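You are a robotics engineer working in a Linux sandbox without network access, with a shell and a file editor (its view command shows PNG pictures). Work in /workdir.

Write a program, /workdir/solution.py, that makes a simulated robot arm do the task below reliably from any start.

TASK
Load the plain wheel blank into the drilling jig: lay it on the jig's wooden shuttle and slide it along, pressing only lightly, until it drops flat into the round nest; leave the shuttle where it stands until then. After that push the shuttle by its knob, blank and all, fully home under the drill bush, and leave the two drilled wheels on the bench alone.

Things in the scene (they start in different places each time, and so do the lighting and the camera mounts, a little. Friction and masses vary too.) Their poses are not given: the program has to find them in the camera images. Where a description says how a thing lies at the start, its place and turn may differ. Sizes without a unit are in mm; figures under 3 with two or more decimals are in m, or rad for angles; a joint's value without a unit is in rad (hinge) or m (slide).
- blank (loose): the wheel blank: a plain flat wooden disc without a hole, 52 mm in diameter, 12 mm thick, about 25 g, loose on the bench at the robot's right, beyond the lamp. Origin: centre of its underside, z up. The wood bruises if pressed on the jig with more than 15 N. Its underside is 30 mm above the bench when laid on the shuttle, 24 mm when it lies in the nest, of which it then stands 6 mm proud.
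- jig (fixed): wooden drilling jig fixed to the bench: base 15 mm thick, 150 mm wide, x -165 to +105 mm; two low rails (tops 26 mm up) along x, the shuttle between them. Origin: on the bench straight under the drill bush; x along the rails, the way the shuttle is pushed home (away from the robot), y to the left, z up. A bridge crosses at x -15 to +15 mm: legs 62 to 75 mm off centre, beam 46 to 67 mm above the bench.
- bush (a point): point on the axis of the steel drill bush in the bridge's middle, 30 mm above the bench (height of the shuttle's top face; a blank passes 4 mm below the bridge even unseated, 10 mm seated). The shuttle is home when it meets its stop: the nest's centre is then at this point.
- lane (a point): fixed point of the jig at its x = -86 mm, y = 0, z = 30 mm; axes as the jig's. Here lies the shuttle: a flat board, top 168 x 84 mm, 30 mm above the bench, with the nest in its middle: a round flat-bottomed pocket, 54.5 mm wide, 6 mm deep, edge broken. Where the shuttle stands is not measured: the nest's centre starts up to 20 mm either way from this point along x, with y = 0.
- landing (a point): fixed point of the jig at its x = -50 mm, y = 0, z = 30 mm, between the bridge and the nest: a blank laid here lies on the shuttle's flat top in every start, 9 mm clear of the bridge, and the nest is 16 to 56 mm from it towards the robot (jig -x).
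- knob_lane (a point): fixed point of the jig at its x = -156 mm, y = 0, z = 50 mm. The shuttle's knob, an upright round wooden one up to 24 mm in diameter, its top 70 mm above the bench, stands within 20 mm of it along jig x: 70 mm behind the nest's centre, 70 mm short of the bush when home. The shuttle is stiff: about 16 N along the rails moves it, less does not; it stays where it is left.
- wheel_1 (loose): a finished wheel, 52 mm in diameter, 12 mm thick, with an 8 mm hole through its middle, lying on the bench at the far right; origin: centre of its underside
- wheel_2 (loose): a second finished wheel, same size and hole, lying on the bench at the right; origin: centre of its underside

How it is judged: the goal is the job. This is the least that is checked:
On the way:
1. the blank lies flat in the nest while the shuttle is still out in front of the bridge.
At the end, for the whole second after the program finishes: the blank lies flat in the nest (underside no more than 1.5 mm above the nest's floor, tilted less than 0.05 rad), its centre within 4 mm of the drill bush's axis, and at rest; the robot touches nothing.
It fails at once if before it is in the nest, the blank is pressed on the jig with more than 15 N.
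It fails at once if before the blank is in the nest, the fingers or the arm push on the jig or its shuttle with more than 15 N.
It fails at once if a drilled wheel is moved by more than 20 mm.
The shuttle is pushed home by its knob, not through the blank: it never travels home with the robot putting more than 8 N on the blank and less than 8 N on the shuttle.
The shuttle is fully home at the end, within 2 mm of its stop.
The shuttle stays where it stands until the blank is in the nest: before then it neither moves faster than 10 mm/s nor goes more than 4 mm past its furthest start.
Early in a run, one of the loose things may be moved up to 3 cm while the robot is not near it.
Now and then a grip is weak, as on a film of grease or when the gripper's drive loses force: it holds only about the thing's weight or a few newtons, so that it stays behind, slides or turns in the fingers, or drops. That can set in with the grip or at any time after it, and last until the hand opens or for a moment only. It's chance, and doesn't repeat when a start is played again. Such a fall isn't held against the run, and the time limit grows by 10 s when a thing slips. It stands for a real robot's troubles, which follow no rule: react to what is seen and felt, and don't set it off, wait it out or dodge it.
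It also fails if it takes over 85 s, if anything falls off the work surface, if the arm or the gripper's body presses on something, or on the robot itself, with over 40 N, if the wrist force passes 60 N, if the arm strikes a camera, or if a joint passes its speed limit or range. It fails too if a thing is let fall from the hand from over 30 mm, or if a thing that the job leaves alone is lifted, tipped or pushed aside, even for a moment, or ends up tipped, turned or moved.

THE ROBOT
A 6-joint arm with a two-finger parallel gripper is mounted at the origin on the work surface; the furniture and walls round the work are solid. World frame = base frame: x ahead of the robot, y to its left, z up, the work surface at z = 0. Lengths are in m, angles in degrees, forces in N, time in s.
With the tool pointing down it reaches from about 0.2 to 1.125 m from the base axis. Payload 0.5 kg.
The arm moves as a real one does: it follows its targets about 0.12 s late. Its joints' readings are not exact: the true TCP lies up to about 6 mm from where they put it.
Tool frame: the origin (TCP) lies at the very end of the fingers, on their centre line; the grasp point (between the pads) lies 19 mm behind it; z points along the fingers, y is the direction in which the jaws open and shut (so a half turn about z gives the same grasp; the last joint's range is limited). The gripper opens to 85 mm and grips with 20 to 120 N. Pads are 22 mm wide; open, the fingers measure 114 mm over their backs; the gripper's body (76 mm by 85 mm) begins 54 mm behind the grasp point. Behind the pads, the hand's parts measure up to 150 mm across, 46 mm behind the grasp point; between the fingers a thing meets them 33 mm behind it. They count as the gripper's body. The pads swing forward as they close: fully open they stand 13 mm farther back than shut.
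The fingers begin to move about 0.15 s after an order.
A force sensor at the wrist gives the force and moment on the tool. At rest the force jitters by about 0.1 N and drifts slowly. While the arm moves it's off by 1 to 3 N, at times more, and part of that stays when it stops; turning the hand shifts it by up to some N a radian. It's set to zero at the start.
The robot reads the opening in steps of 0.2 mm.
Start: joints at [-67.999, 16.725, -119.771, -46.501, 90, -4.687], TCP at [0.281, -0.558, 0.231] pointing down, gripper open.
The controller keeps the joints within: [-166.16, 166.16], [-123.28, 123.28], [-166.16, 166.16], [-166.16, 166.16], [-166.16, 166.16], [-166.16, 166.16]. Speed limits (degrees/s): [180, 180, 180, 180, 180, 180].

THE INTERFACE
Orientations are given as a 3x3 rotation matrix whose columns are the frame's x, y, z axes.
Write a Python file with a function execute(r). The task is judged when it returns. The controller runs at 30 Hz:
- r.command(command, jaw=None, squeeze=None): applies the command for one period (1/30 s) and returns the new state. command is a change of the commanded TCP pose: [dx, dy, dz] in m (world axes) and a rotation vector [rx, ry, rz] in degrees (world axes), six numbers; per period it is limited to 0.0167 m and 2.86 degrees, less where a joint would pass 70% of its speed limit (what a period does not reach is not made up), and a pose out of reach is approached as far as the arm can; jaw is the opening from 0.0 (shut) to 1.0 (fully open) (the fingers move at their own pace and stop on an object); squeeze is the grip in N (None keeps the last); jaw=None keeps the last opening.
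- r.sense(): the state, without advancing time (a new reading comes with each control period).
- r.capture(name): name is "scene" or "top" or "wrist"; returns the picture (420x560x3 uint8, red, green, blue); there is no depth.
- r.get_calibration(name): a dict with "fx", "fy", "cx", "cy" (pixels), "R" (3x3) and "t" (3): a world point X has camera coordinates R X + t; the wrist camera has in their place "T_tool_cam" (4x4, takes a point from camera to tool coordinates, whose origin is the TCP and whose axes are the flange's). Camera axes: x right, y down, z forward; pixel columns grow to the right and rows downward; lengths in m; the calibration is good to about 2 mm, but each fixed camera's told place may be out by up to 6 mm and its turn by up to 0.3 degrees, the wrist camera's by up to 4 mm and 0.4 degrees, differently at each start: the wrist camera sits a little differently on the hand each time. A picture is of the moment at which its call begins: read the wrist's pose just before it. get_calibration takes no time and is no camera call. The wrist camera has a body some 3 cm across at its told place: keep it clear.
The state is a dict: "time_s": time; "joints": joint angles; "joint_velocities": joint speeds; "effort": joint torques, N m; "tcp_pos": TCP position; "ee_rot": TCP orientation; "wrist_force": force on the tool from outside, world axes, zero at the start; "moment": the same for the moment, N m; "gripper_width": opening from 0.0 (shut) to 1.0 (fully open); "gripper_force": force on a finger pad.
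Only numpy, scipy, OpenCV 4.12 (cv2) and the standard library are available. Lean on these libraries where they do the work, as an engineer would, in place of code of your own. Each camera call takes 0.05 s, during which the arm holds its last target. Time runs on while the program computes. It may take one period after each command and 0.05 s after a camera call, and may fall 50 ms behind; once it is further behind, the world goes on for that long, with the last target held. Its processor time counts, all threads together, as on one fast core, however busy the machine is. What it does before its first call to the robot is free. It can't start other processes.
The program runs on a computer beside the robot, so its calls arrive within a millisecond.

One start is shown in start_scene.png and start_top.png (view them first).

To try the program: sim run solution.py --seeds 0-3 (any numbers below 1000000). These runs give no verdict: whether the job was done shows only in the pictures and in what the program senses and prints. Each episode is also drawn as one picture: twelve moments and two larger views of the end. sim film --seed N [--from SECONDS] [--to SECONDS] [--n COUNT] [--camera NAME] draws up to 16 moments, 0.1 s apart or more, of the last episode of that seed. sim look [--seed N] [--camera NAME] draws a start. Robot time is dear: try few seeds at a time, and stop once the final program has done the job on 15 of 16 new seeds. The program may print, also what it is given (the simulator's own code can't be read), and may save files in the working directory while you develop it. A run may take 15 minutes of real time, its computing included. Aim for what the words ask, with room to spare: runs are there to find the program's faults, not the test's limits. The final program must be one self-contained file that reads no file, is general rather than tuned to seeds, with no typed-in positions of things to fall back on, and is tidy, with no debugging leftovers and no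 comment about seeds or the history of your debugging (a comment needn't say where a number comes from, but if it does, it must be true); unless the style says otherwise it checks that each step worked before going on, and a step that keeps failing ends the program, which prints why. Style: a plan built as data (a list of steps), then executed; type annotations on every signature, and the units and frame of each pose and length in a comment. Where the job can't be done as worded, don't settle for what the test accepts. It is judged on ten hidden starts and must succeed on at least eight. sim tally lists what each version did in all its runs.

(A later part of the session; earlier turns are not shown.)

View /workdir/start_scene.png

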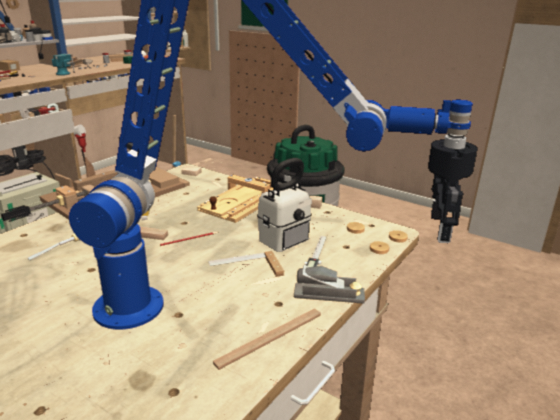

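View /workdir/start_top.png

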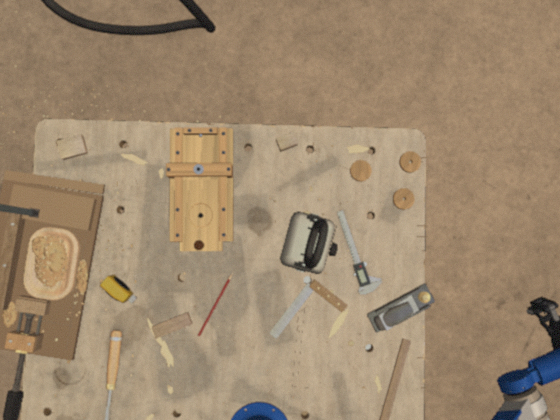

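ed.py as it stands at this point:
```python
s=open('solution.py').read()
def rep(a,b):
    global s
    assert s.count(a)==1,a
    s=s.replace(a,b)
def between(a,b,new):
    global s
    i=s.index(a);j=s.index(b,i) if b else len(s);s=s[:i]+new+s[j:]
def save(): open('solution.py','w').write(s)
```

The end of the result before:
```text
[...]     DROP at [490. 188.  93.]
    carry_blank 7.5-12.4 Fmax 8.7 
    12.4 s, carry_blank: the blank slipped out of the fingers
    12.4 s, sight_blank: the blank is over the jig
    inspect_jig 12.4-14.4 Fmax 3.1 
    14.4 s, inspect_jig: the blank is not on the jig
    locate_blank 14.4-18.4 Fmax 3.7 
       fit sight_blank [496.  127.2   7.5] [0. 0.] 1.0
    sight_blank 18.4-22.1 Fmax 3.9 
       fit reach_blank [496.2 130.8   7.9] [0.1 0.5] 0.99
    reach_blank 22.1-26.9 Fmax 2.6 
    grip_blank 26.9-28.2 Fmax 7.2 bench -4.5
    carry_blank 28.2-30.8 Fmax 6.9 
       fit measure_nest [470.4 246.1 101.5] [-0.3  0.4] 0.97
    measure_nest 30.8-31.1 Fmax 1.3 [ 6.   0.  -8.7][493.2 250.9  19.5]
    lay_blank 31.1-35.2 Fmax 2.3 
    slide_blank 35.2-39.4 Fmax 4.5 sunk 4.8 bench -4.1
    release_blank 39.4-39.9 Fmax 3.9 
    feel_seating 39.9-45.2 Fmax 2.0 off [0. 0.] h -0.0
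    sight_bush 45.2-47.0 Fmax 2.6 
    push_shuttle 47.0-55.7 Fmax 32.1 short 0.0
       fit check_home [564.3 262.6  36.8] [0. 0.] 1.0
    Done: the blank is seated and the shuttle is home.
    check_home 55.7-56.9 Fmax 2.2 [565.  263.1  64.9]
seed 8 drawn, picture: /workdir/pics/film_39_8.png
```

```bash
cd /workdir; sed -n '1,75p' solution.py; sed -n '/^# -* the steps/,$p' solution.py; awk 'length>120{print FILENAME": "FNR}' solution.py; wc -l solution.py
```

```text
"""Load a wheel blank into the drilling jig's nest and push the shuttle home.

Lengths are in m, angles in rad, forces in N and times in s. Frames:
  world: the robot's base frame, z up. Whatever the wrist camera or a touch measures is kept in
         this frame as the joint readings place it, so that their error cancels.
  tool:  origin at the TCP, z along the fingers, y along the jaws, x towards the wrist camera.
  jig:   origin on the bench under the bush, x the way the shuttle goes home, z up.

The lamp stands where the forearm would be if the hand came straight down on the blank, so the
hand leans away from the robot and pinches the blank's upper half with the pads' lower corners.
"""
from __future__ import annotations

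from dataclasses import dataclass, field
from typing import Any, Callable, Optional

import cv2
import numpy as np
from scipy import ndimage
from scipy.optimize import least_squares
from scipy.spatial.distance import cdist
from scipy.spatial.transform import Rotation

Array = np.ndarray

UP = np.array([0.0, 0.0, 1.0])  # world
PERIOD = 1 / 30  # s

# The blank and the jig: m; heights above the bench, distances along jig x.
DISC_RADIUS = 0.026
SEEN_RADIUS = 0.0258  # the faceted rim lies just inside the full radius
DISC_THICKNESS = 0.012
SHUTTLE_TOP = 0.030
SHUTTLE_HALF_WIDTH = 0.042
NEST_RADIUS = 0.02725
NEST_FLOOR = 0.024
BRIDGE_TOP = 0.067
BUSH_TOP = 0.069
KNOB_TOP = 0.070
KNOB_RADIUS = 0.012
KNOB_BEHIND_NEST = 0.070

# The lamp's size as seen by the fixed cameras: m, in its own frame (x along the handle, z up).
LAMP_HEIGHT = 0.24
LAMP_BODY = np.array([0.070, 0.060, 0.16])  # half length, half width, height
LAMP_KEEP_OUT = 0.17  # radius about its centre that the hand travels round

# The hand: m, tool frame.
FULL_OPENING = 0.085
PAD_HALF_WIDTH = 0.011
PAD_THICKNESS = 0.007
SEEN_TIP_OFFSET = np.array([-0.0016, 0.0, -0.0018])  # from a pad's touching corner to its visible one

# How the job is done.
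LEAN = np.radians(30)  # rad from the vertical, about the jaws' axis
APPROACH_OPENING = 0.068  # m between the pads, round the blank
GRIP_HEIGHT = 0.005  # m from the blank's underside up to the pads' lower corners
GRIP_FORCE = 25.0  # N
SLIDE_LENGTH = 0.014  # m along jig x from where the blank is laid to the nest
SLIDE_FORCE = 3.0  # N downwards
SEATING_DROP = 0.0025  # m that the blank must sink to count as caught by the nest
SEATED_WITHIN = 0.0015  # m of a seated top's height; a blank tipped on the rim is 3 mm higher
NUDGE_FORCE = 4.0  # N downwards, sliding a loose blank under the fingertips
PUSH_OPENING = 0.008  # m between the pads, a groove that centres on the knob
PUSH_HEIGHT = 0.046  # m, fingertips above the bench
TRAVEL_HEIGHT = 0.100  # m, TCP above the bench: the blank clears the jig, the forearm the lamp
MAX_FAILURES = 5  # of any one step


class StepFailed(Exception):
    """A step's check did not pass; the message says why."""


class Slipped(StepFailed):
    """The fingers do not hold the blank."""
# ---------------------------------------------------------------- the steps


@dataclass
class Job:
    """The arm and what is known of the scene (m, world, unless noted)."""

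    arm: Arm
    start: Array  # the TCP at the start, where the arm is out of the top camera's way
    start_rotation: Array
    jig: Jig = field(init=False)
    lamp: Lamp = field(init=False)
    blank: Array = field(init=False)  # centre of its top, where last seen
    wheels: list[Array] = field(default_factory=list)  # centres of their tops
    bench: Optional[float] = None  # its height, as the joint readings place it
    shuttle_felt: bool = False  # whether `bench` comes from a fingertip on the shuttle
    backdrop: Optional[Array] = None  # an earlier wrist picture with the fingers at APPROACH_OPENING
    held: Array = field(init=False)  # m, tool: the centre of the held blank's top
    droop: float = 0.0  # m by which the held blank's edge hangs lower than if it were level

    def height(self, above_bench: float) -> Array:
        """The world vector up to a height (m) above the bench."""
        return ((self.bench or 0.0) + above_bench) * UP

    def travel(self, goal: Array, rotation: Array, speed: float = 0.4) -> None:
        """Take the TCP to a pose (m, world), clear of the jig and round the lamp, at `speed` (m/s)."""
        self.arm.rise()
        self.arm.move(round_lamp(self.arm.target, goal, self.lamp), speed, rotation)

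    def grip_pose(self, heading: float) -> tuple[Array, Array]:
        """The TCP pose (m, world) that pinches the blank, leaning towards `heading` (rad)."""
        rotation = hand_rotation(heading, LEAN)
        corner = self.blank + (GRIP_HEIGHT - DISC_THICKNESS) * UP + 0.001 * unit(level(rotation[:, 0]))
        return corner - rotation @ [PAD_HALF_WIDTH, 0.0, tip_depth(2 * DISC_RADIUS)], rotation

    def best_heading(self) -> float:
        """The way to lean (rad, world) that leaves most room to the lamp, the jig and the wheels."""
        obstacles = np.vstack([self.lamp.points(), self.jig.points(),
                               *(wheel + ring(DISC_RADIUS, 36) for wheel in self.wheels)])
        aside = np.radians(np.arange(-60, 61, 5))
        poses = [self.grip_pose(bearing(self.blank) + angle) for angle in aside]
        room = np.array([min(arm_clearance(*pose, obstacles) / 2, finger_clearance(*pose, obstacles), 0.025)
                         for pose in poses])
        if room.max() < 0.002:
            raise StepFailed("there is no room for the hand round the blank")
        return bearing(self.blank) + aside[np.argmax(room - 0.002 * np.abs(aside))]

    def touch(self, point: Array, highest: float) -> None:
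        """Rest the shut fingers' lower corner lightly on the jig over `point` (m, world).

        `highest` (m above the bench) is the most that the surface there can be. The hand leans
        for this too: upright, the joints' friction makes the contact force jump.
        """
        arm, rotation = self.arm, hand_rotation(bearing(self.jig.axis), LEAN)
        tcp = level(point) + self.height(highest + 0.005) - PAD_HALF_WIDTH * rotation[:, 0]
        if np.linalg.norm(tcp - arm.target) > 0.03:
            arm.rise()
            arm.set_opening(0.0)
            self.travel(level(tcp) + self.height(TRAVEL_HEIGHT), rotation)
        arm.move([level(arm.target) + tcp[2] * UP, tcp], 0.08, max_force=10.0)
        arm.set_opening(0.0)
        arm.await_fingers()
        arm.touch_down(0.016)

    def felt_height(self) -> float:
        """The height (m) above the bench of the shut fingers' lower corner."""
        return float((self.arm.position + PAD_HALF_WIDTH * self.arm.rotation[:, 0])[2] - self.bench)

    def proud(self) -> float:
        """How much higher (m) than a seated blank's top the shut fingers rest."""
        return self.felt_height() - NEST_FLOOR - DISC_THICKNESS

    def check_seated(self) -> None:
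        """Fail unless the fingers rest on a seated blank."""
        if abs(self.proud()) > SEATED_WITHIN:
            raise StepFailed(f"the blank is not seated (felt {1000 * self.proud():+.1f} mm from a seated one)")

    def look_down(self, behind_bush: float) -> View:
        """Look at the jig with the TCP a distance (m) behind the bush, and correct its place by the bush."""
        jig = self.jig
        self.travel(level(jig.bush) - behind_bush * jig.axis + self.height(TRAVEL_HEIGHT),
                    hand_rotation(bearing(jig.axis), 0.0))
        view = self.arm.wrist_view()
        bush = find_hole(view, level(jig.bush) + self.height(BUSH_TOP), 0.018)
        if bush is None:
            raise StepFailed("the wrist camera does not see the bush")
        jig.shift(bush - jig.bush)
        return view


def survey(job: Job) -> None:
    """Find the jig and the lamp from overhead."""
    view = job.arm.overhead_view()
    job.jig, job.lamp = find_jig(view), find_lamp(view)


def locate_blank(job: Job) -> None:
    """With the arm out of the way, tell the blank from the drilled wheels from overhead."""
    job.travel(job.start, job.start_rotation)
    plain, job.wheels = find_discs(bench_plan(job.arm.overhead_view(), DISC_THICKNESS, 0.002), job.jig)
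    if not plain:
        raise StepFailed("no plain disc lies on the bench")
    job.blank = plain[0]


def sight_blank(job: Job) -> None:
    """Look from above where the blank was, since it or a wheel may have moved."""
    if job.jig.covers(job.blank):
        raise StepFailed("the blank is over the jig")
    job.blank = level(job.blank) + job.height(DISC_THICKNESS)
    job.arm.rise()
    job.arm.set_opening(APPROACH_OPENING)
    tcp, rotation = job.grip_pose(bearing(job.blank))
    job.travel(tcp - 0.12 * rotation[:, 2], rotation)
    view = job.arm.wrist_view()
    plain, drilled = find_discs(view.plan(job.blank, (0.14, 0.14), 0.0015), job.jig)
    job.wheels = drilled + [old for old in job.wheels if all(np.linalg.norm(old - new) > 0.045 for new in drilled)]
    fits = [fit_disc(view, lattice(centre, (0.006, 0.006, 0.005))) for centre in plain[:3]
            if all(np.linalg.norm(centre - wheel) > 0.03 for wheel in job.wheels)]
    fits = [fit for fit in fits if fit.support > 0.7]
    if not fits:
        raise StepFailed("the wrist camera does not see the blank")
    job.blank, job.backdrop = max(fits, key=lambda fit: fit.support).centre, view.image


def reach_blank(job: Job) -> None:
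    """Calibrate the wrist camera on the fingertips, measure the blank from close by and straddle it."""
    arm, heading = job.arm, job.best_heading()
    arm.set_opening(APPROACH_OPENING)
    tcp, rotation = job.grip_pose(heading)
    job.travel(tcp - 0.10 * rotation[:, 2], rotation)
    arm.move([tcp - 0.04 * rotation[:, 2]], 0.15)
    view = arm.tool_view()
    if job.bench is None:
        lighter = View(np.maximum(view.image, job.backdrop), view.K, view.R, view.t)
        tips = fit_fingertips(lighter, arm.opening)
        if tips.support < 0.7 or np.linalg.norm(tips.centre) > 0.009:
            raise StepFailed("the fingertips do not show clearly")
        arm.camera_error = tips.centre
    blank = fit_disc(arm.in_world(view), lattice(job.blank, (0.010, 0.010, 0.006)), may_tilt=True)
    if blank.support < 0.7:
        raise StepFailed("the blank does not show clearly")
    job.blank = blank.centre
    if job.bench is None:
        job.bench = blank.centre[2] - DISC_THICKNESS
    tcp, _ = job.grip_pose(heading)
    arm.move([tcp + 0.02 * UP], 0.10)
    arm.move([tcp], 0.03, max_force=6.0)
    arm.settle(tcp)


def grip_blank(job: Job) -> None:
    """Pinch the blank; let go again unless the opening and the force show a sound grip."""
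    arm = job.arm
    arm.tare()
    arm.set_opening(0.0)
    for _ in range(21):  # the pads swing forward as they close: give way rather than press
        arm.drive(0.001 * max(arm.force[2] - 4, 0) * UP)
    arm.await_fingers()
    missed = abs(arm.opening - 2 * DISC_RADIUS) > 0.006
    if missed or arm.state["gripper_force"] < GRIP_FORCE / 3:
        release_blank(job)
        raise StepFailed("the fingers did not close on the blank") if missed else Slipped("the grip is weak")
    job.held, arm.holding = arm.rotation.T @ (job.blank - arm.position), True


def carry_blank(job: Job) -> None:
    """Carry the blank round the lamp to where the camera sees the nest."""
    arm, jig = job.arm, job.jig
    try:
        job.travel(level(jig.nest) - 0.035 * jig.axis + job.height(TRAVEL_HEIGHT),
                   hand_rotation(bearing(jig.axis), LEAN), speed=0.25)
    finally:
        job.blank = arm.position + arm.rotation @ job.held


def measure_nest(job: Job) -> None:
    """Measure the nest and the blank's place in the fingers in one picture."""
    arm, jig = job.arm, job.jig
    view = arm.wrist_view()
    nest = find_hole(view, level(jig.nest) + job.height(NEST_FLOOR), 0.018)
    if nest is None:
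        raise StepFailed("the wrist camera does not see the nest")
    jig.shift(nest - jig.nest)
    blank = fit_disc(view, lattice(arm.position + arm.rotation @ job.held, (0.005, 0.004, 0.005)), may_tilt=True)
    job.held = arm.rotation.T @ (blank.centre - arm.position) if blank.support > 0.6 else job.held
    job.droop = DISC_RADIUS * (np.sin(blank.tilt) if blank.support > 0.6 else 1.0)


def lay_blank(job: Job) -> None:
    """Lay the blank on the shuttle between the knob and the nest, where the leaning hand clears the bridge."""
    arm, jig = job.arm, job.jig
    gap = 0.005 + job.droop  # m under the blank when the creeping starts
    top = level(jig.nest) - SLIDE_LENGTH * jig.axis + job.height(SHUTTLE_TOP + DISC_THICKNESS + gap)
    tcp = top - arm.rotation @ job.held
    arm.move([level(tcp) + arm.target[2] * UP], 0.10)
    arm.move([tcp], 0.06, max_force=6.0)
    arm.settle(tcp, 0.001)
    arm.touch_down(gap + 0.007)


def slide_blank(job: Job) -> None:
    """Slide the blank along the shuttle until it sinks into the nest."""
    arm = job.arm
    to_blank = arm.rotation @ job.held
    felt_bench = (arm.position + to_blank)[2] - DISC_THICKNESS - SHUTTLE_TOP
    if abs(felt_bench - job.bench) < 0.0025:  # otherwise the blank has shifted in the fingers
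        job.bench = felt_bench
    job.blank = job.jig.nest
    sunk = arm.slide(job.jig.nest - to_blank, overrun=0.001)
    if sunk < SEATING_DROP:
        raise StepFailed(f"the blank sank only {1000 * sunk:.1f} mm")


def release_blank(job: Job) -> None:
    """Let go of the blank where it lies."""
    arm = job.arm
    arm.holding = False
    arm.set_opening(APPROACH_OPENING)
    arm.await_fingers()
    if arm.opening < APPROACH_OPENING - 0.005:
        raise StepFailed("the fingers did not open")


def feel_seating(job: Job) -> None:
    """Feel that the blank's top is as low as a seated blank's."""
    job.touch(job.blank, SHUTTLE_TOP + DISC_THICKNESS)
    job.check_seated()


def inspect_jig(job: Job) -> None:
    """Find the blank on the jig."""
    jig = job.jig
    job.arm.rise()
    job.arm.set_opening(FULL_OPENING)
    job.arm.await_fingers()
    view = job.look_down(0.065)
    top = level(jig.nest) + job.height(SHUTTLE_TOP + DISC_THICKNESS - 0.002)
    blank = find_shaded_side(view, lattice(top, (0.08, 0.08, 0.0)))
    if blank is None:
        raise StepFailed("the blank is not on the jig")
    job.blank = blank


def check_on_shuttle(job: Job) -> None:
    """The blank must lie on the shuttle to be slid; beside it, it has to be picked up."""
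    if abs((job.blank - job.jig.nest) @ job.jig.across) > SHUTTLE_HALF_WIDTH:
        raise StepFailed("the blank lies beside the shuttle")


def feel_shuttle(job: Job) -> None:
    """Feel the bare shuttle once, on the side away from the blank, as the reference for seating."""
    if job.shuttle_felt:
        return
    jig = job.jig
    side = -np.copysign(0.031, (job.blank - jig.nest) @ jig.across)
    job.touch(jig.nest - 0.043 * jig.axis + side * jig.across, SHUTTLE_TOP)
    error = job.felt_height() - SHUTTLE_TOP
    if abs(error) > 0.004:
        raise StepFailed(f"the shuttle's top is felt {1000 * error:+.1f} mm from where it should be")
    job.bench, job.shuttle_felt = job.bench + error, True


def nudge_blank(job: Job) -> None:
    """Slide a blank that lies loose on the shuttle into the nest, under the shut fingertips."""
    job.touch(job.blank, SHUTTLE_TOP + DISC_THICKNESS)
    if job.proud() > SEATED_WITHIN:
        way = level(job.jig.nest - job.blank)
        job.arm.slide(job.arm.position + way + 0.002 * unit(way), overrun=0.002, press=NUDGE_FORCE)
    job.check_seated()


def sight_bush(job: Job) -> None:
    """Measure the jig's place again with the hand upright, as it is for the push."""
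    job.look_down(0.085)


def push_shuttle(job: Job) -> None:
    """Push the knob with the fingers' edges until the shuttle meets its stop."""
    arm, jig = job.arm, job.jig
    to_nest = KNOB_BEHIND_NEST + KNOB_RADIUS + PAD_HALF_WIDTH  # m along jig x from the pushing TCP
    home = level(jig.bush) - to_nest * jig.axis + job.height(PUSH_HEIGHT)
    behind = level(jig.nest) - (to_nest + 0.009) * jig.axis
    arm.rise()
    arm.set_opening(PUSH_OPENING)
    job.travel(behind + job.height(TRAVEL_HEIGHT), hand_rotation(bearing(jig.axis), 0.0))
    arm.move([behind + job.height(PUSH_HEIGHT)], 0.10, max_force=8.0)
    arm.settle(behind + job.height(PUSH_HEIGHT), 0.001)
    arm.tare()
    drags, stopped = [], False  # N, while the shuttle runs freely
    for _ in range(round(12 / PERIOD)):
        error, push = home - arm.position, -arm.force @ jig.axis
        ahead = error @ jig.axis
        if push > 5 and ahead > 0.006:
            drags.append(push)
        stopped = push > (min(np.median(drags or [16.0]) + 10, 40) if ahead < 0.006 else 40)
        if stopped or ahead < -0.010:
            break
        speed = np.clip(2.0 * (ahead - 0.004), 0.006, 0.035 if len(drags) > 8 else 0.018)
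        climb = 0.0003 * arm.force[2] + 0.5 * error[2]  # gives way, so as not to lean on the knob
        arm.drive(speed * jig.axis + (error @ jig.across) * jig.across + climb * UP)
    arm.wait(0.3)
    short = max((home - arm.position) @ jig.axis, 0.0)
    jig.nest = level(jig.bush) - short * jig.axis + jig.nest[2] * UP
    arm.move([arm.position - 0.012 * jig.axis], 0.06, max_force=60.0)
    arm.wait(0.15)
    if not stopped or short > 0.006:
        raise StepFailed(f"the shuttle did not meet its stop ({1000 * short:.0f} mm short)")


def check_home(job: Job) -> None:
    """The arc of blank and nest that shows beside the bridge must be centred on the bush."""
    jig = job.jig
    view = job.look_down(0.092)
    rim = ring(NEST_RADIUS, 144)
    rim = rim[unit(rim) @ jig.axis < -0.7]
    under_bush = level(jig.bush) + job.height(SHUTTLE_TOP)
    arc = fit_outline(view, rim, unit(np.cross(UP, rim)), lattice(under_bush, (0.006, 0.006, 0.0)))
    if arc.support < 0.5 or np.linalg.norm(level(arc.centre - jig.bush)) > 0.004:
        raise StepFailed("the blank is not seen under the bush")
    print("Done: the blank is seated and the shuttle is home.")


# ---------------------------------------------------------------- the plan


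@dataclass(frozen=True)
class Step:
    """One step of the plan, and which step follows it."""

    action: Callable[[Job], None]
    on_failure: Callable[[Job], None]
    on_slip: Optional[Callable[[Job], None]] = None  # instead of on_failure when the grip gives way
    then: Optional[Callable[[Job], None]] = None  # instead of the next in the list


PLAN = [
    Step(survey, on_failure=survey),
    Step(locate_blank, on_failure=inspect_jig),
    Step(sight_blank, on_failure=inspect_jig),
    Step(reach_blank, on_failure=sight_blank),
    Step(grip_blank, on_failure=sight_blank, on_slip=grip_blank),
    Step(carry_blank, on_failure=carry_blank, on_slip=sight_blank),
    Step(measure_nest, on_failure=carry_blank, on_slip=inspect_jig),
    Step(lay_blank, on_failure=carry_blank, on_slip=inspect_jig),
    Step(slide_blank, on_failure=release_blank),
    Step(release_blank, on_failure=release_blank),
    Step(feel_seating, on_failure=inspect_jig, then=sight_bush),
    Step(inspect_jig, on_failure=locate_blank),
    Step(check_on_shuttle, on_failure=reach_blank),
    Step(feel_shuttle, on_failure=inspect_jig),
    Step(nudge_blank, on_failure=inspect_jig),
    Step(sight_bush, on_failure=sight_bush),
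    Step(push_shuttle, on_failure=push_shuttle),
    Step(check_home, on_failure=push_shuttle),
]


def execute(r: Any) -> None:
    """Run the plan on the robot `r`; a step that keeps failing ends the program."""
    arm = Arm(r)
    job = Job(arm, arm.position, arm.rotation)
    place = {step.action: index for index, step in enumerate(PLAN)}
    failures = [0] * len(PLAN)
    index = 0
    while index < len(PLAN):
        step = PLAN[index]
        try:
            step.action(job)
            index = place[step.then] if step.then else index + 1
        except StepFailed as failure:
            failures[index] += 1
            print(f"{arm.state['time_s']:.1f} s, {step.action.__name__}: {failure}")
            if failures[index] >= MAX_FAILURES:
                print(f"Giving up: {step.action.__name__} failed {MAX_FAILURES} times.")
                return
            index = place[isinstance(failure, Slipped) and step.on_slip or step.on_failure]
1001 solution.py
```

```bash
cd /workdir; python3 - <<'E'
from ed import *
rep('''    if abs(felt_bench - job.bench) < 0.0025:  # otherwise the blank has shifted in the fingers
        job.bench = felt_bench
''','')
rep('''{1000 * sunk:.1f} mm")
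''','''{1000 * sunk:.1f} mm")
    if abs(felt_bench - job.bench) < 0.0025:  # otherwise the blank has shifted in the fingers
        job.bench = felt_bench
''')
between("    missed = abs(arm.opening","    job.held, arm.holding",'''    if abs(arm.opening - 2 * DISC_RADIUS) > 0.006:
        release_blank(job)
        raise StepFailed("the fingers did not close on the blank")
    if arm.state["gripper_force"] < GRIP_FORCE / 3:
        release_blank(job)
        raise Slipped("the grip is weak")
''')
rep("    drags, stopped = [], False  # N, while the shuttle runs freely\n","    drags: list[float] = []  # N along jig x, while the shuttle runs freely\n    stopped = False\n")
rep("            index = place[isinstance(failure, Slipped) and step.on_slip or step.on_failure]\n","            slipped = isinstance(failure, Slipped) and step.on_slip is not None\n            index = place[step.on_slip if slipped else step.on_failure]\n")
save()
E
md5sum solution.py; sim run solution.py --seeds 1000-1007
```

```text
d602bf43635c6be5303d3765c9ed8fd9  solution.py
seed 1000: ran (39.65 s, 0.3 s of it while the program computed)
  peaks (forces smoothed over 0.04 s; joint_speed as a share of its limit): {'wrist_N': 31.7, 'joint_speed': 0.4}
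  printed:
    Done: the blank is seated and the shuttle is home.
seed 1001: ran (40.95 s, 0.3 s of it while the program computed)
  peaks (forces smoothed over 0.04 s; joint_speed as a share of its limit): {'wrist_N': 31.17, 'joint_speed': 0.43}
  printed:
    Done: the blank is seated and the shuttle is home.
seed 1002: ran (40.46 s, 0.31 s of it while the program computed)
  peaks (forces smoothed over 0.04 s; joint_speed as a share of its limit): {'wrist_N': 33.04, 'joint_speed': 0.42}
  printed:
    Done: the blank is seated and the shuttle is home.
seed 1003: ran (40.48 s, 0.3 s of it while the program computed)
  peaks (forces smoothed over 0.04 s; joint_speed as a share of its limit): {'wrist_N': 32.06, 'joint_speed': 0.43}
  printed:
    Done: the blank is seated and the shuttle is home.
seed 1004: ran (41.31 s, 0.29 s of it while the program computed)
  peaks (forces smoothed over 0.04 s; joint_speed as a share of its limit): {'wrist_N': 31.98, 'joint_speed': 0.44}
  printed:
    Done: the blank is seated and the shuttle is home.
seed 1005: ran (41.81 s, 0.29 s of it while the program computed)
  peaks (forces smoothed over 0.04 s; joint_speed as a share of its limit): {'wrist_N': 31.23, 'joint_speed': 0.44}
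  printed:
    9.3 s, grip_blank: the grip is weak
    Done: the blank is seated and the shuttle is home.
seed 1006: ran (39.88 s, 0.33 s of it while the program computed)
  peaks (forces smoothed over 0.04 s; joint_speed as a share of its limit): {'wrist_N': 32.6, 'joint_speed': 0.43}
  printed:
    Done: the blank is seated and the shuttle is home.
seed 1007: ran (40.86 s, 0.31 s of it while the program computed)
  peaks (forces smoothed over 0.04 s; joint_speed as a share of its limit): {'wrist_N': 31.49, 'joint_speed': 0.4}
  printed:
    Done: the blank is seated and the shuttle is home.
seed 1000 drawn, picture: /workdir/pics/film_47_1000.png
seed 1001 drawn, picture: /workdir/pics/film_47_1001.png
seed 1002 drawn, picture: /workdir/pics/film_47_1002.png
seed 1003 drawn, picture: /workdir/pics/film_47_1003.png
seed 1004 drawn, picture: /workdir/pics/film_47_1004.png
seed 1005 drawn, picture: /workdir/pics/film_47_1005.png
seed 1006 drawn, picture: /workdir/pics/film_47_1006.png
seed 1007 drawn, picture: /workdir/pics/film_47_1007.png
8 run
```

```bash
cd /workdir; sim run solution.py --seeds 1008-1015 | grep -v drawn; python3 -c "
import cv2,glob,numpy as np
ims=[]
for s in range(1000,1016):
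    im=cv2.imread(sorted(glob.glob(f'pics/film_*_{s}.png'))[-1])
    a=im[675:975,130:470];b=cv2.resize(im[790:1010,720:1090],(500,300))
    ims.append(cv2.putText(np.hstack([a,b]),str(s),(5,290),0,.8,(0,0,255),2))
for k in (0,1): cv2.imwrite(f'm{k}.png',np.vstack([np.hstack(ims[i:i+2]) for i in range(8*k,8*k+8,2)]))
"
```

View /workdir/m0.png

View /workdir/m1.png

```text
seed 1008: ran (46.88 s, 0.27 s of it while the program computed)
  peaks (forces smoothed over 0.04 s; joint_speed as a share of its limit): {'wrist_N': 33.01, 'joint_speed': 0.45}
  printed:
    8.0 s, grip_blank: the fingers did not close on the blank
    Done: the blank is seated and the shuttle is home.
seed 1009: ran (40.51 s, 0.26 s of it while the program computed)
  peaks (forces smoothed over 0.04 s; joint_speed as a share of its limit): {'wrist_N': 33.96, 'joint_speed': 0.39}
  printed:
    Done: the blank is seated and the shuttle is home.
seed 1010: ran (39.29 s, 0.34 s of it while the program computed)
  peaks (forces smoothed over 0.04 s; joint_speed as a share of its limit): {'wrist_N': 31.69, 'joint_speed': 0.45}
  printed:
    Done: the blank is seated and the shuttle is home.
seed 1011: ran (40.43 s, 0.32 s of it while the program computed)
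  peaks (forces smoothed over 0.04 s; joint_speed as a share of its limit): {'wrist_N': 31.31, 'joint_speed': 0.37}
  printed:
    Done: the blank is seated and the shuttle is home.
seed 1012: ran (42.93 s, 0.28 s of it while the program computed)
  peaks (forces smoothed over 0.04 s; joint_speed as a share of its limit): {'wrist_N': 31.74, 'joint_speed': 0.43}
  printed:
    9.3 s, grip_blank: the grip is weak
    Done: the blank is seated and the shuttle is home.
seed 1013: ran (39.4 s, 0.32 s of it while the program computed)
  peaks (forces smoothed over 0.04 s; joint_speed as a share of its limit): {'wrist_N': 31.95, 'joint_speed': 0.43}
  printed:
    Done: the blank is seated and the shuttle is home.
seed 1014: ran (39.65 s, 0.27 s of it while the program computed)
  peaks (forces smoothed over 0.04 s; joint_speed as a share of its limit): {'wrist_N': 31.47, 'joint_speed': 0.44}
  printed:
    Done: the blank is seated and the shuttle is home.
seed 1015: ran (40.78 s, 0.33 s of it while the program computed)
  peaks (forces smoothed over 0.04 s; joint_speed as a share of its limit): {'wrist_N': 31.84, 'joint_speed': 0.36}
  printed:
    Done: the blank is seated and the shuttle is home.
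8 run
```

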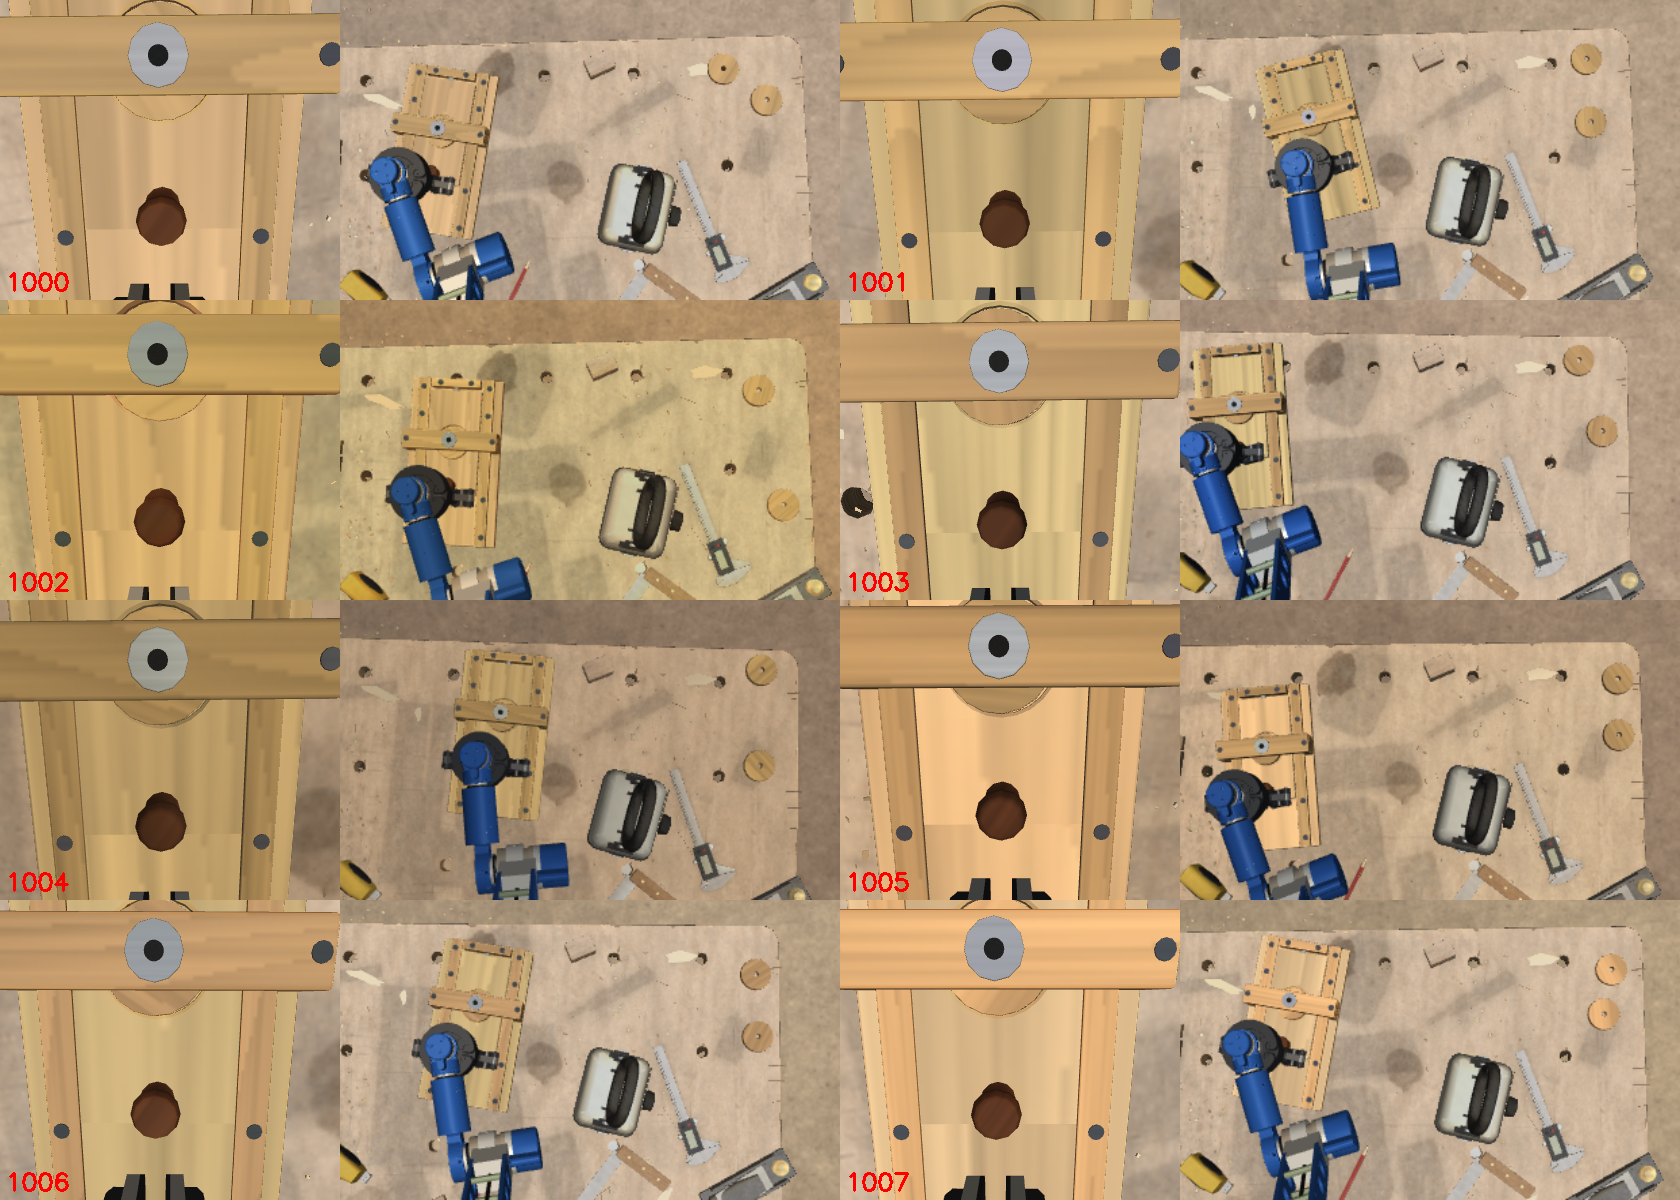

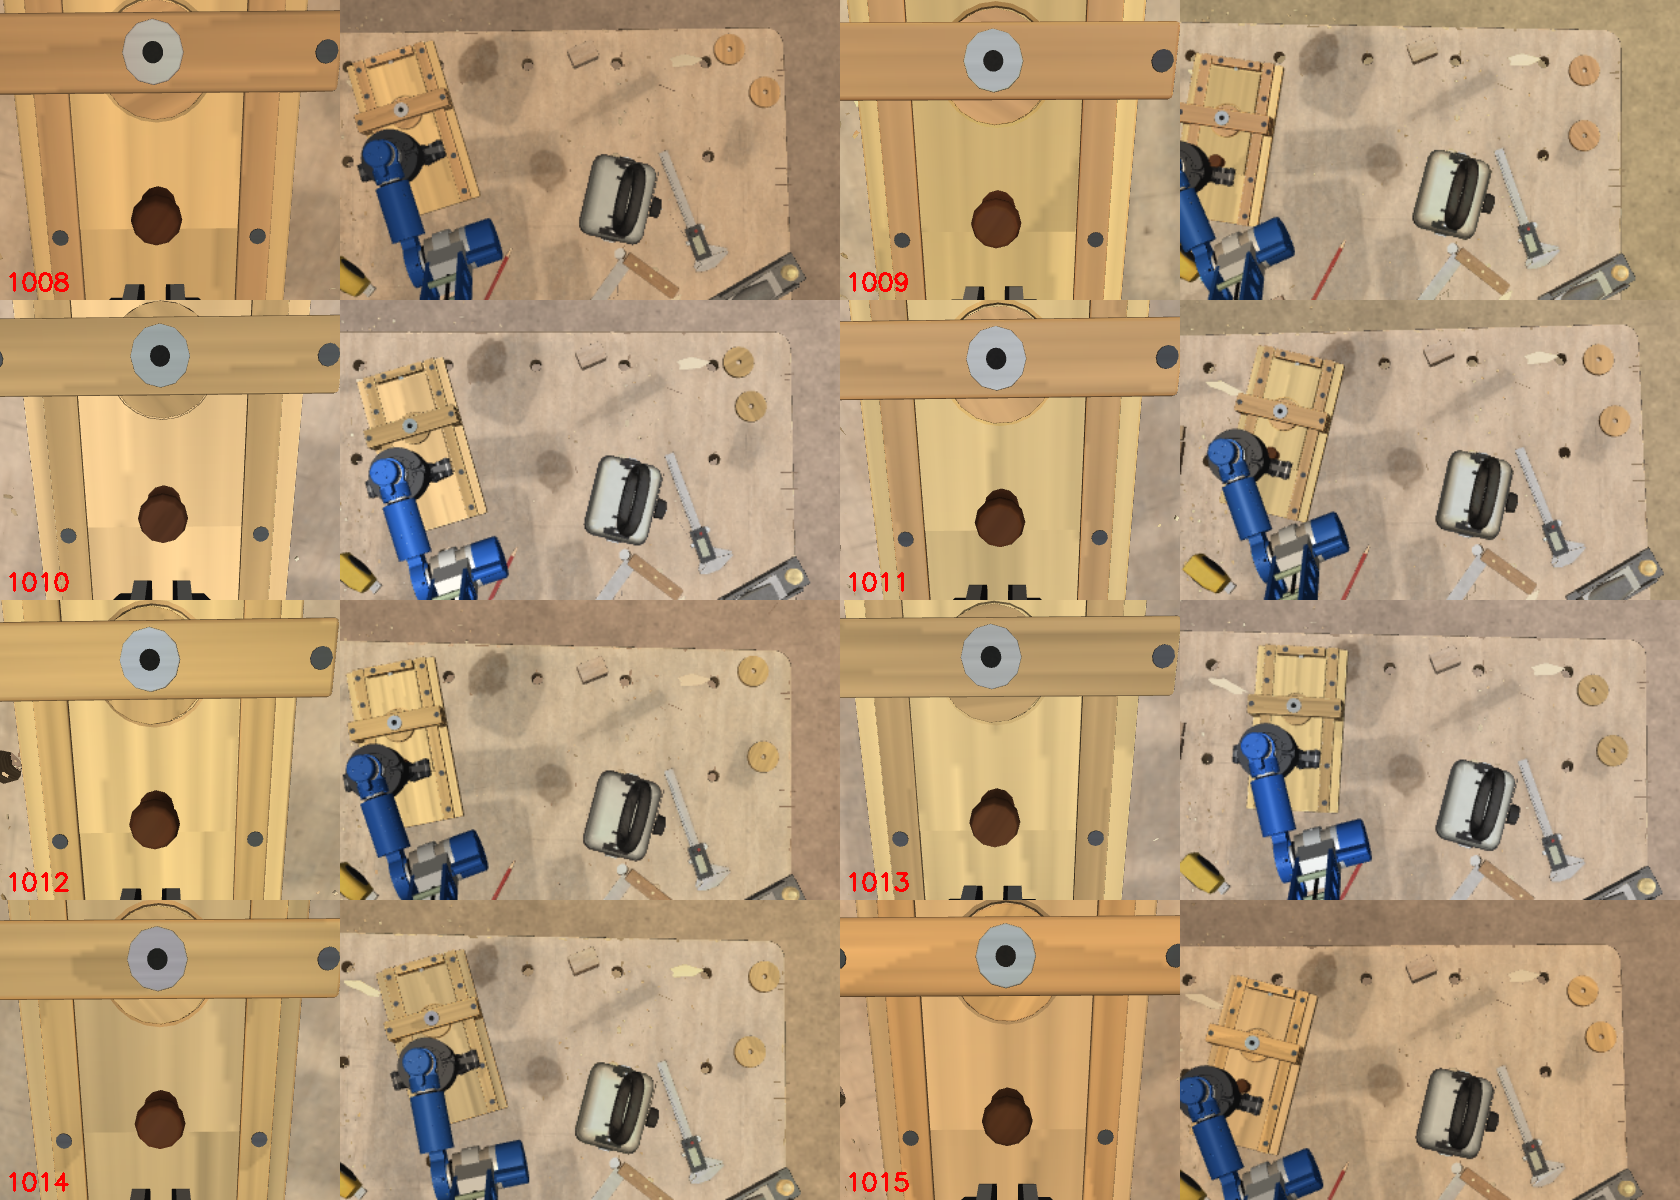

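```bash
cd /workdir; sim film --seed 1008 --from 5.2 --to 8.5 --n 12 --camera wrist; ls -t pics | head -1; cp pics/$(ls -t pics | head -1) m.png; sim tally | tail -12
```

View /workdir/m.png

```text
picture: /workdir/pics/part_2_1008.png
part_2_1008.png
version 7, dev.py: 4 runs, on seeds 14-17; peak wrist force 36 N, highest fall 0 mm, largest shift of a thing to be left alone 0 mm
version 8, dev.py: 2 runs, on seeds 18-19; peak wrist force 33 N, highest fall 0 mm, largest shift of a thing to be left alone 0 mm
version 9, devm.py: 1 runs, on seeds 6; peak wrist force 34 N, highest fall 0 mm, largest shift of a thing to be left alone 0 mm
version 10, devd.py: 1 runs, on seeds 0; peak wrist force 32 N, highest fall 43 mm, largest shift of a thing to be left alone 0 mm
version 11, devd.py: 1 runs, on seeds 3; peak wrist force 10 N, highest fall 79 mm, largest shift of a thing to be left alone 0 mm
version 12, devd.py: 1 runs, on seeds 9; peak wrist force 32 N, highest fall 36 mm, largest shift of a thing to be left alone 0 mm
version 13, devd.py: 1 runs, on seeds 3; peak wrist force 33 N, highest fall 38 mm, largest shift of a thing to be left alone 0 mm
version 14, devd.py: 1 runs, on seeds 8; peak wrist force 32 N, highest fall 45 mm, largest shift of a thing to be left alone 0 mm
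version 15, devd.py: 1 runs, on seeds 5; peak wrist force 14 N, highest fall 10 mm, largest shift of a thing to be left alone 0 mm
version 16, devd.py: 1 runs, on seeds 5; peak wrist force 32 N, highest fall 10 mm, largest shift of a thing to be left alone 0 mm
version 17, devd.py: 1 runs, on seeds 8; peak wrist force 33 N, highest fall 36 mm, largest shift of a thing to be left alone 0 mm
version 18, solution.py as it stands: 16 runs, on seeds 1000-1015; peak wrist force 34 N, highest fall 0 mm, largest shift of a thing to be left alone 0 mm
```

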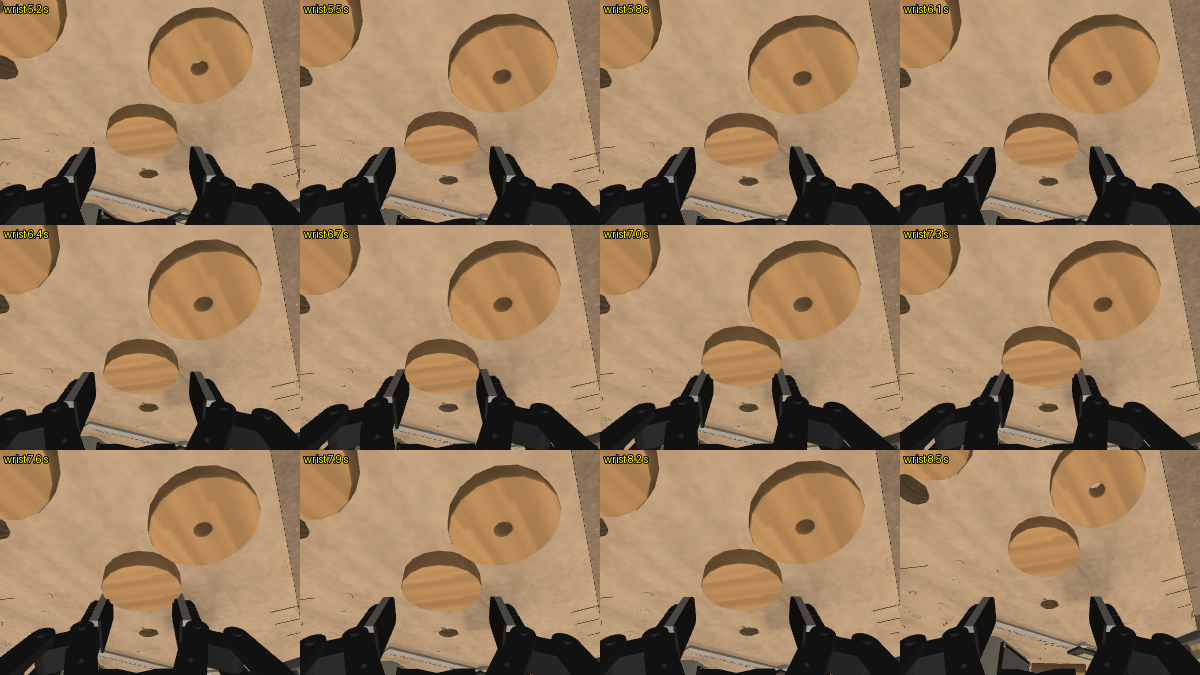

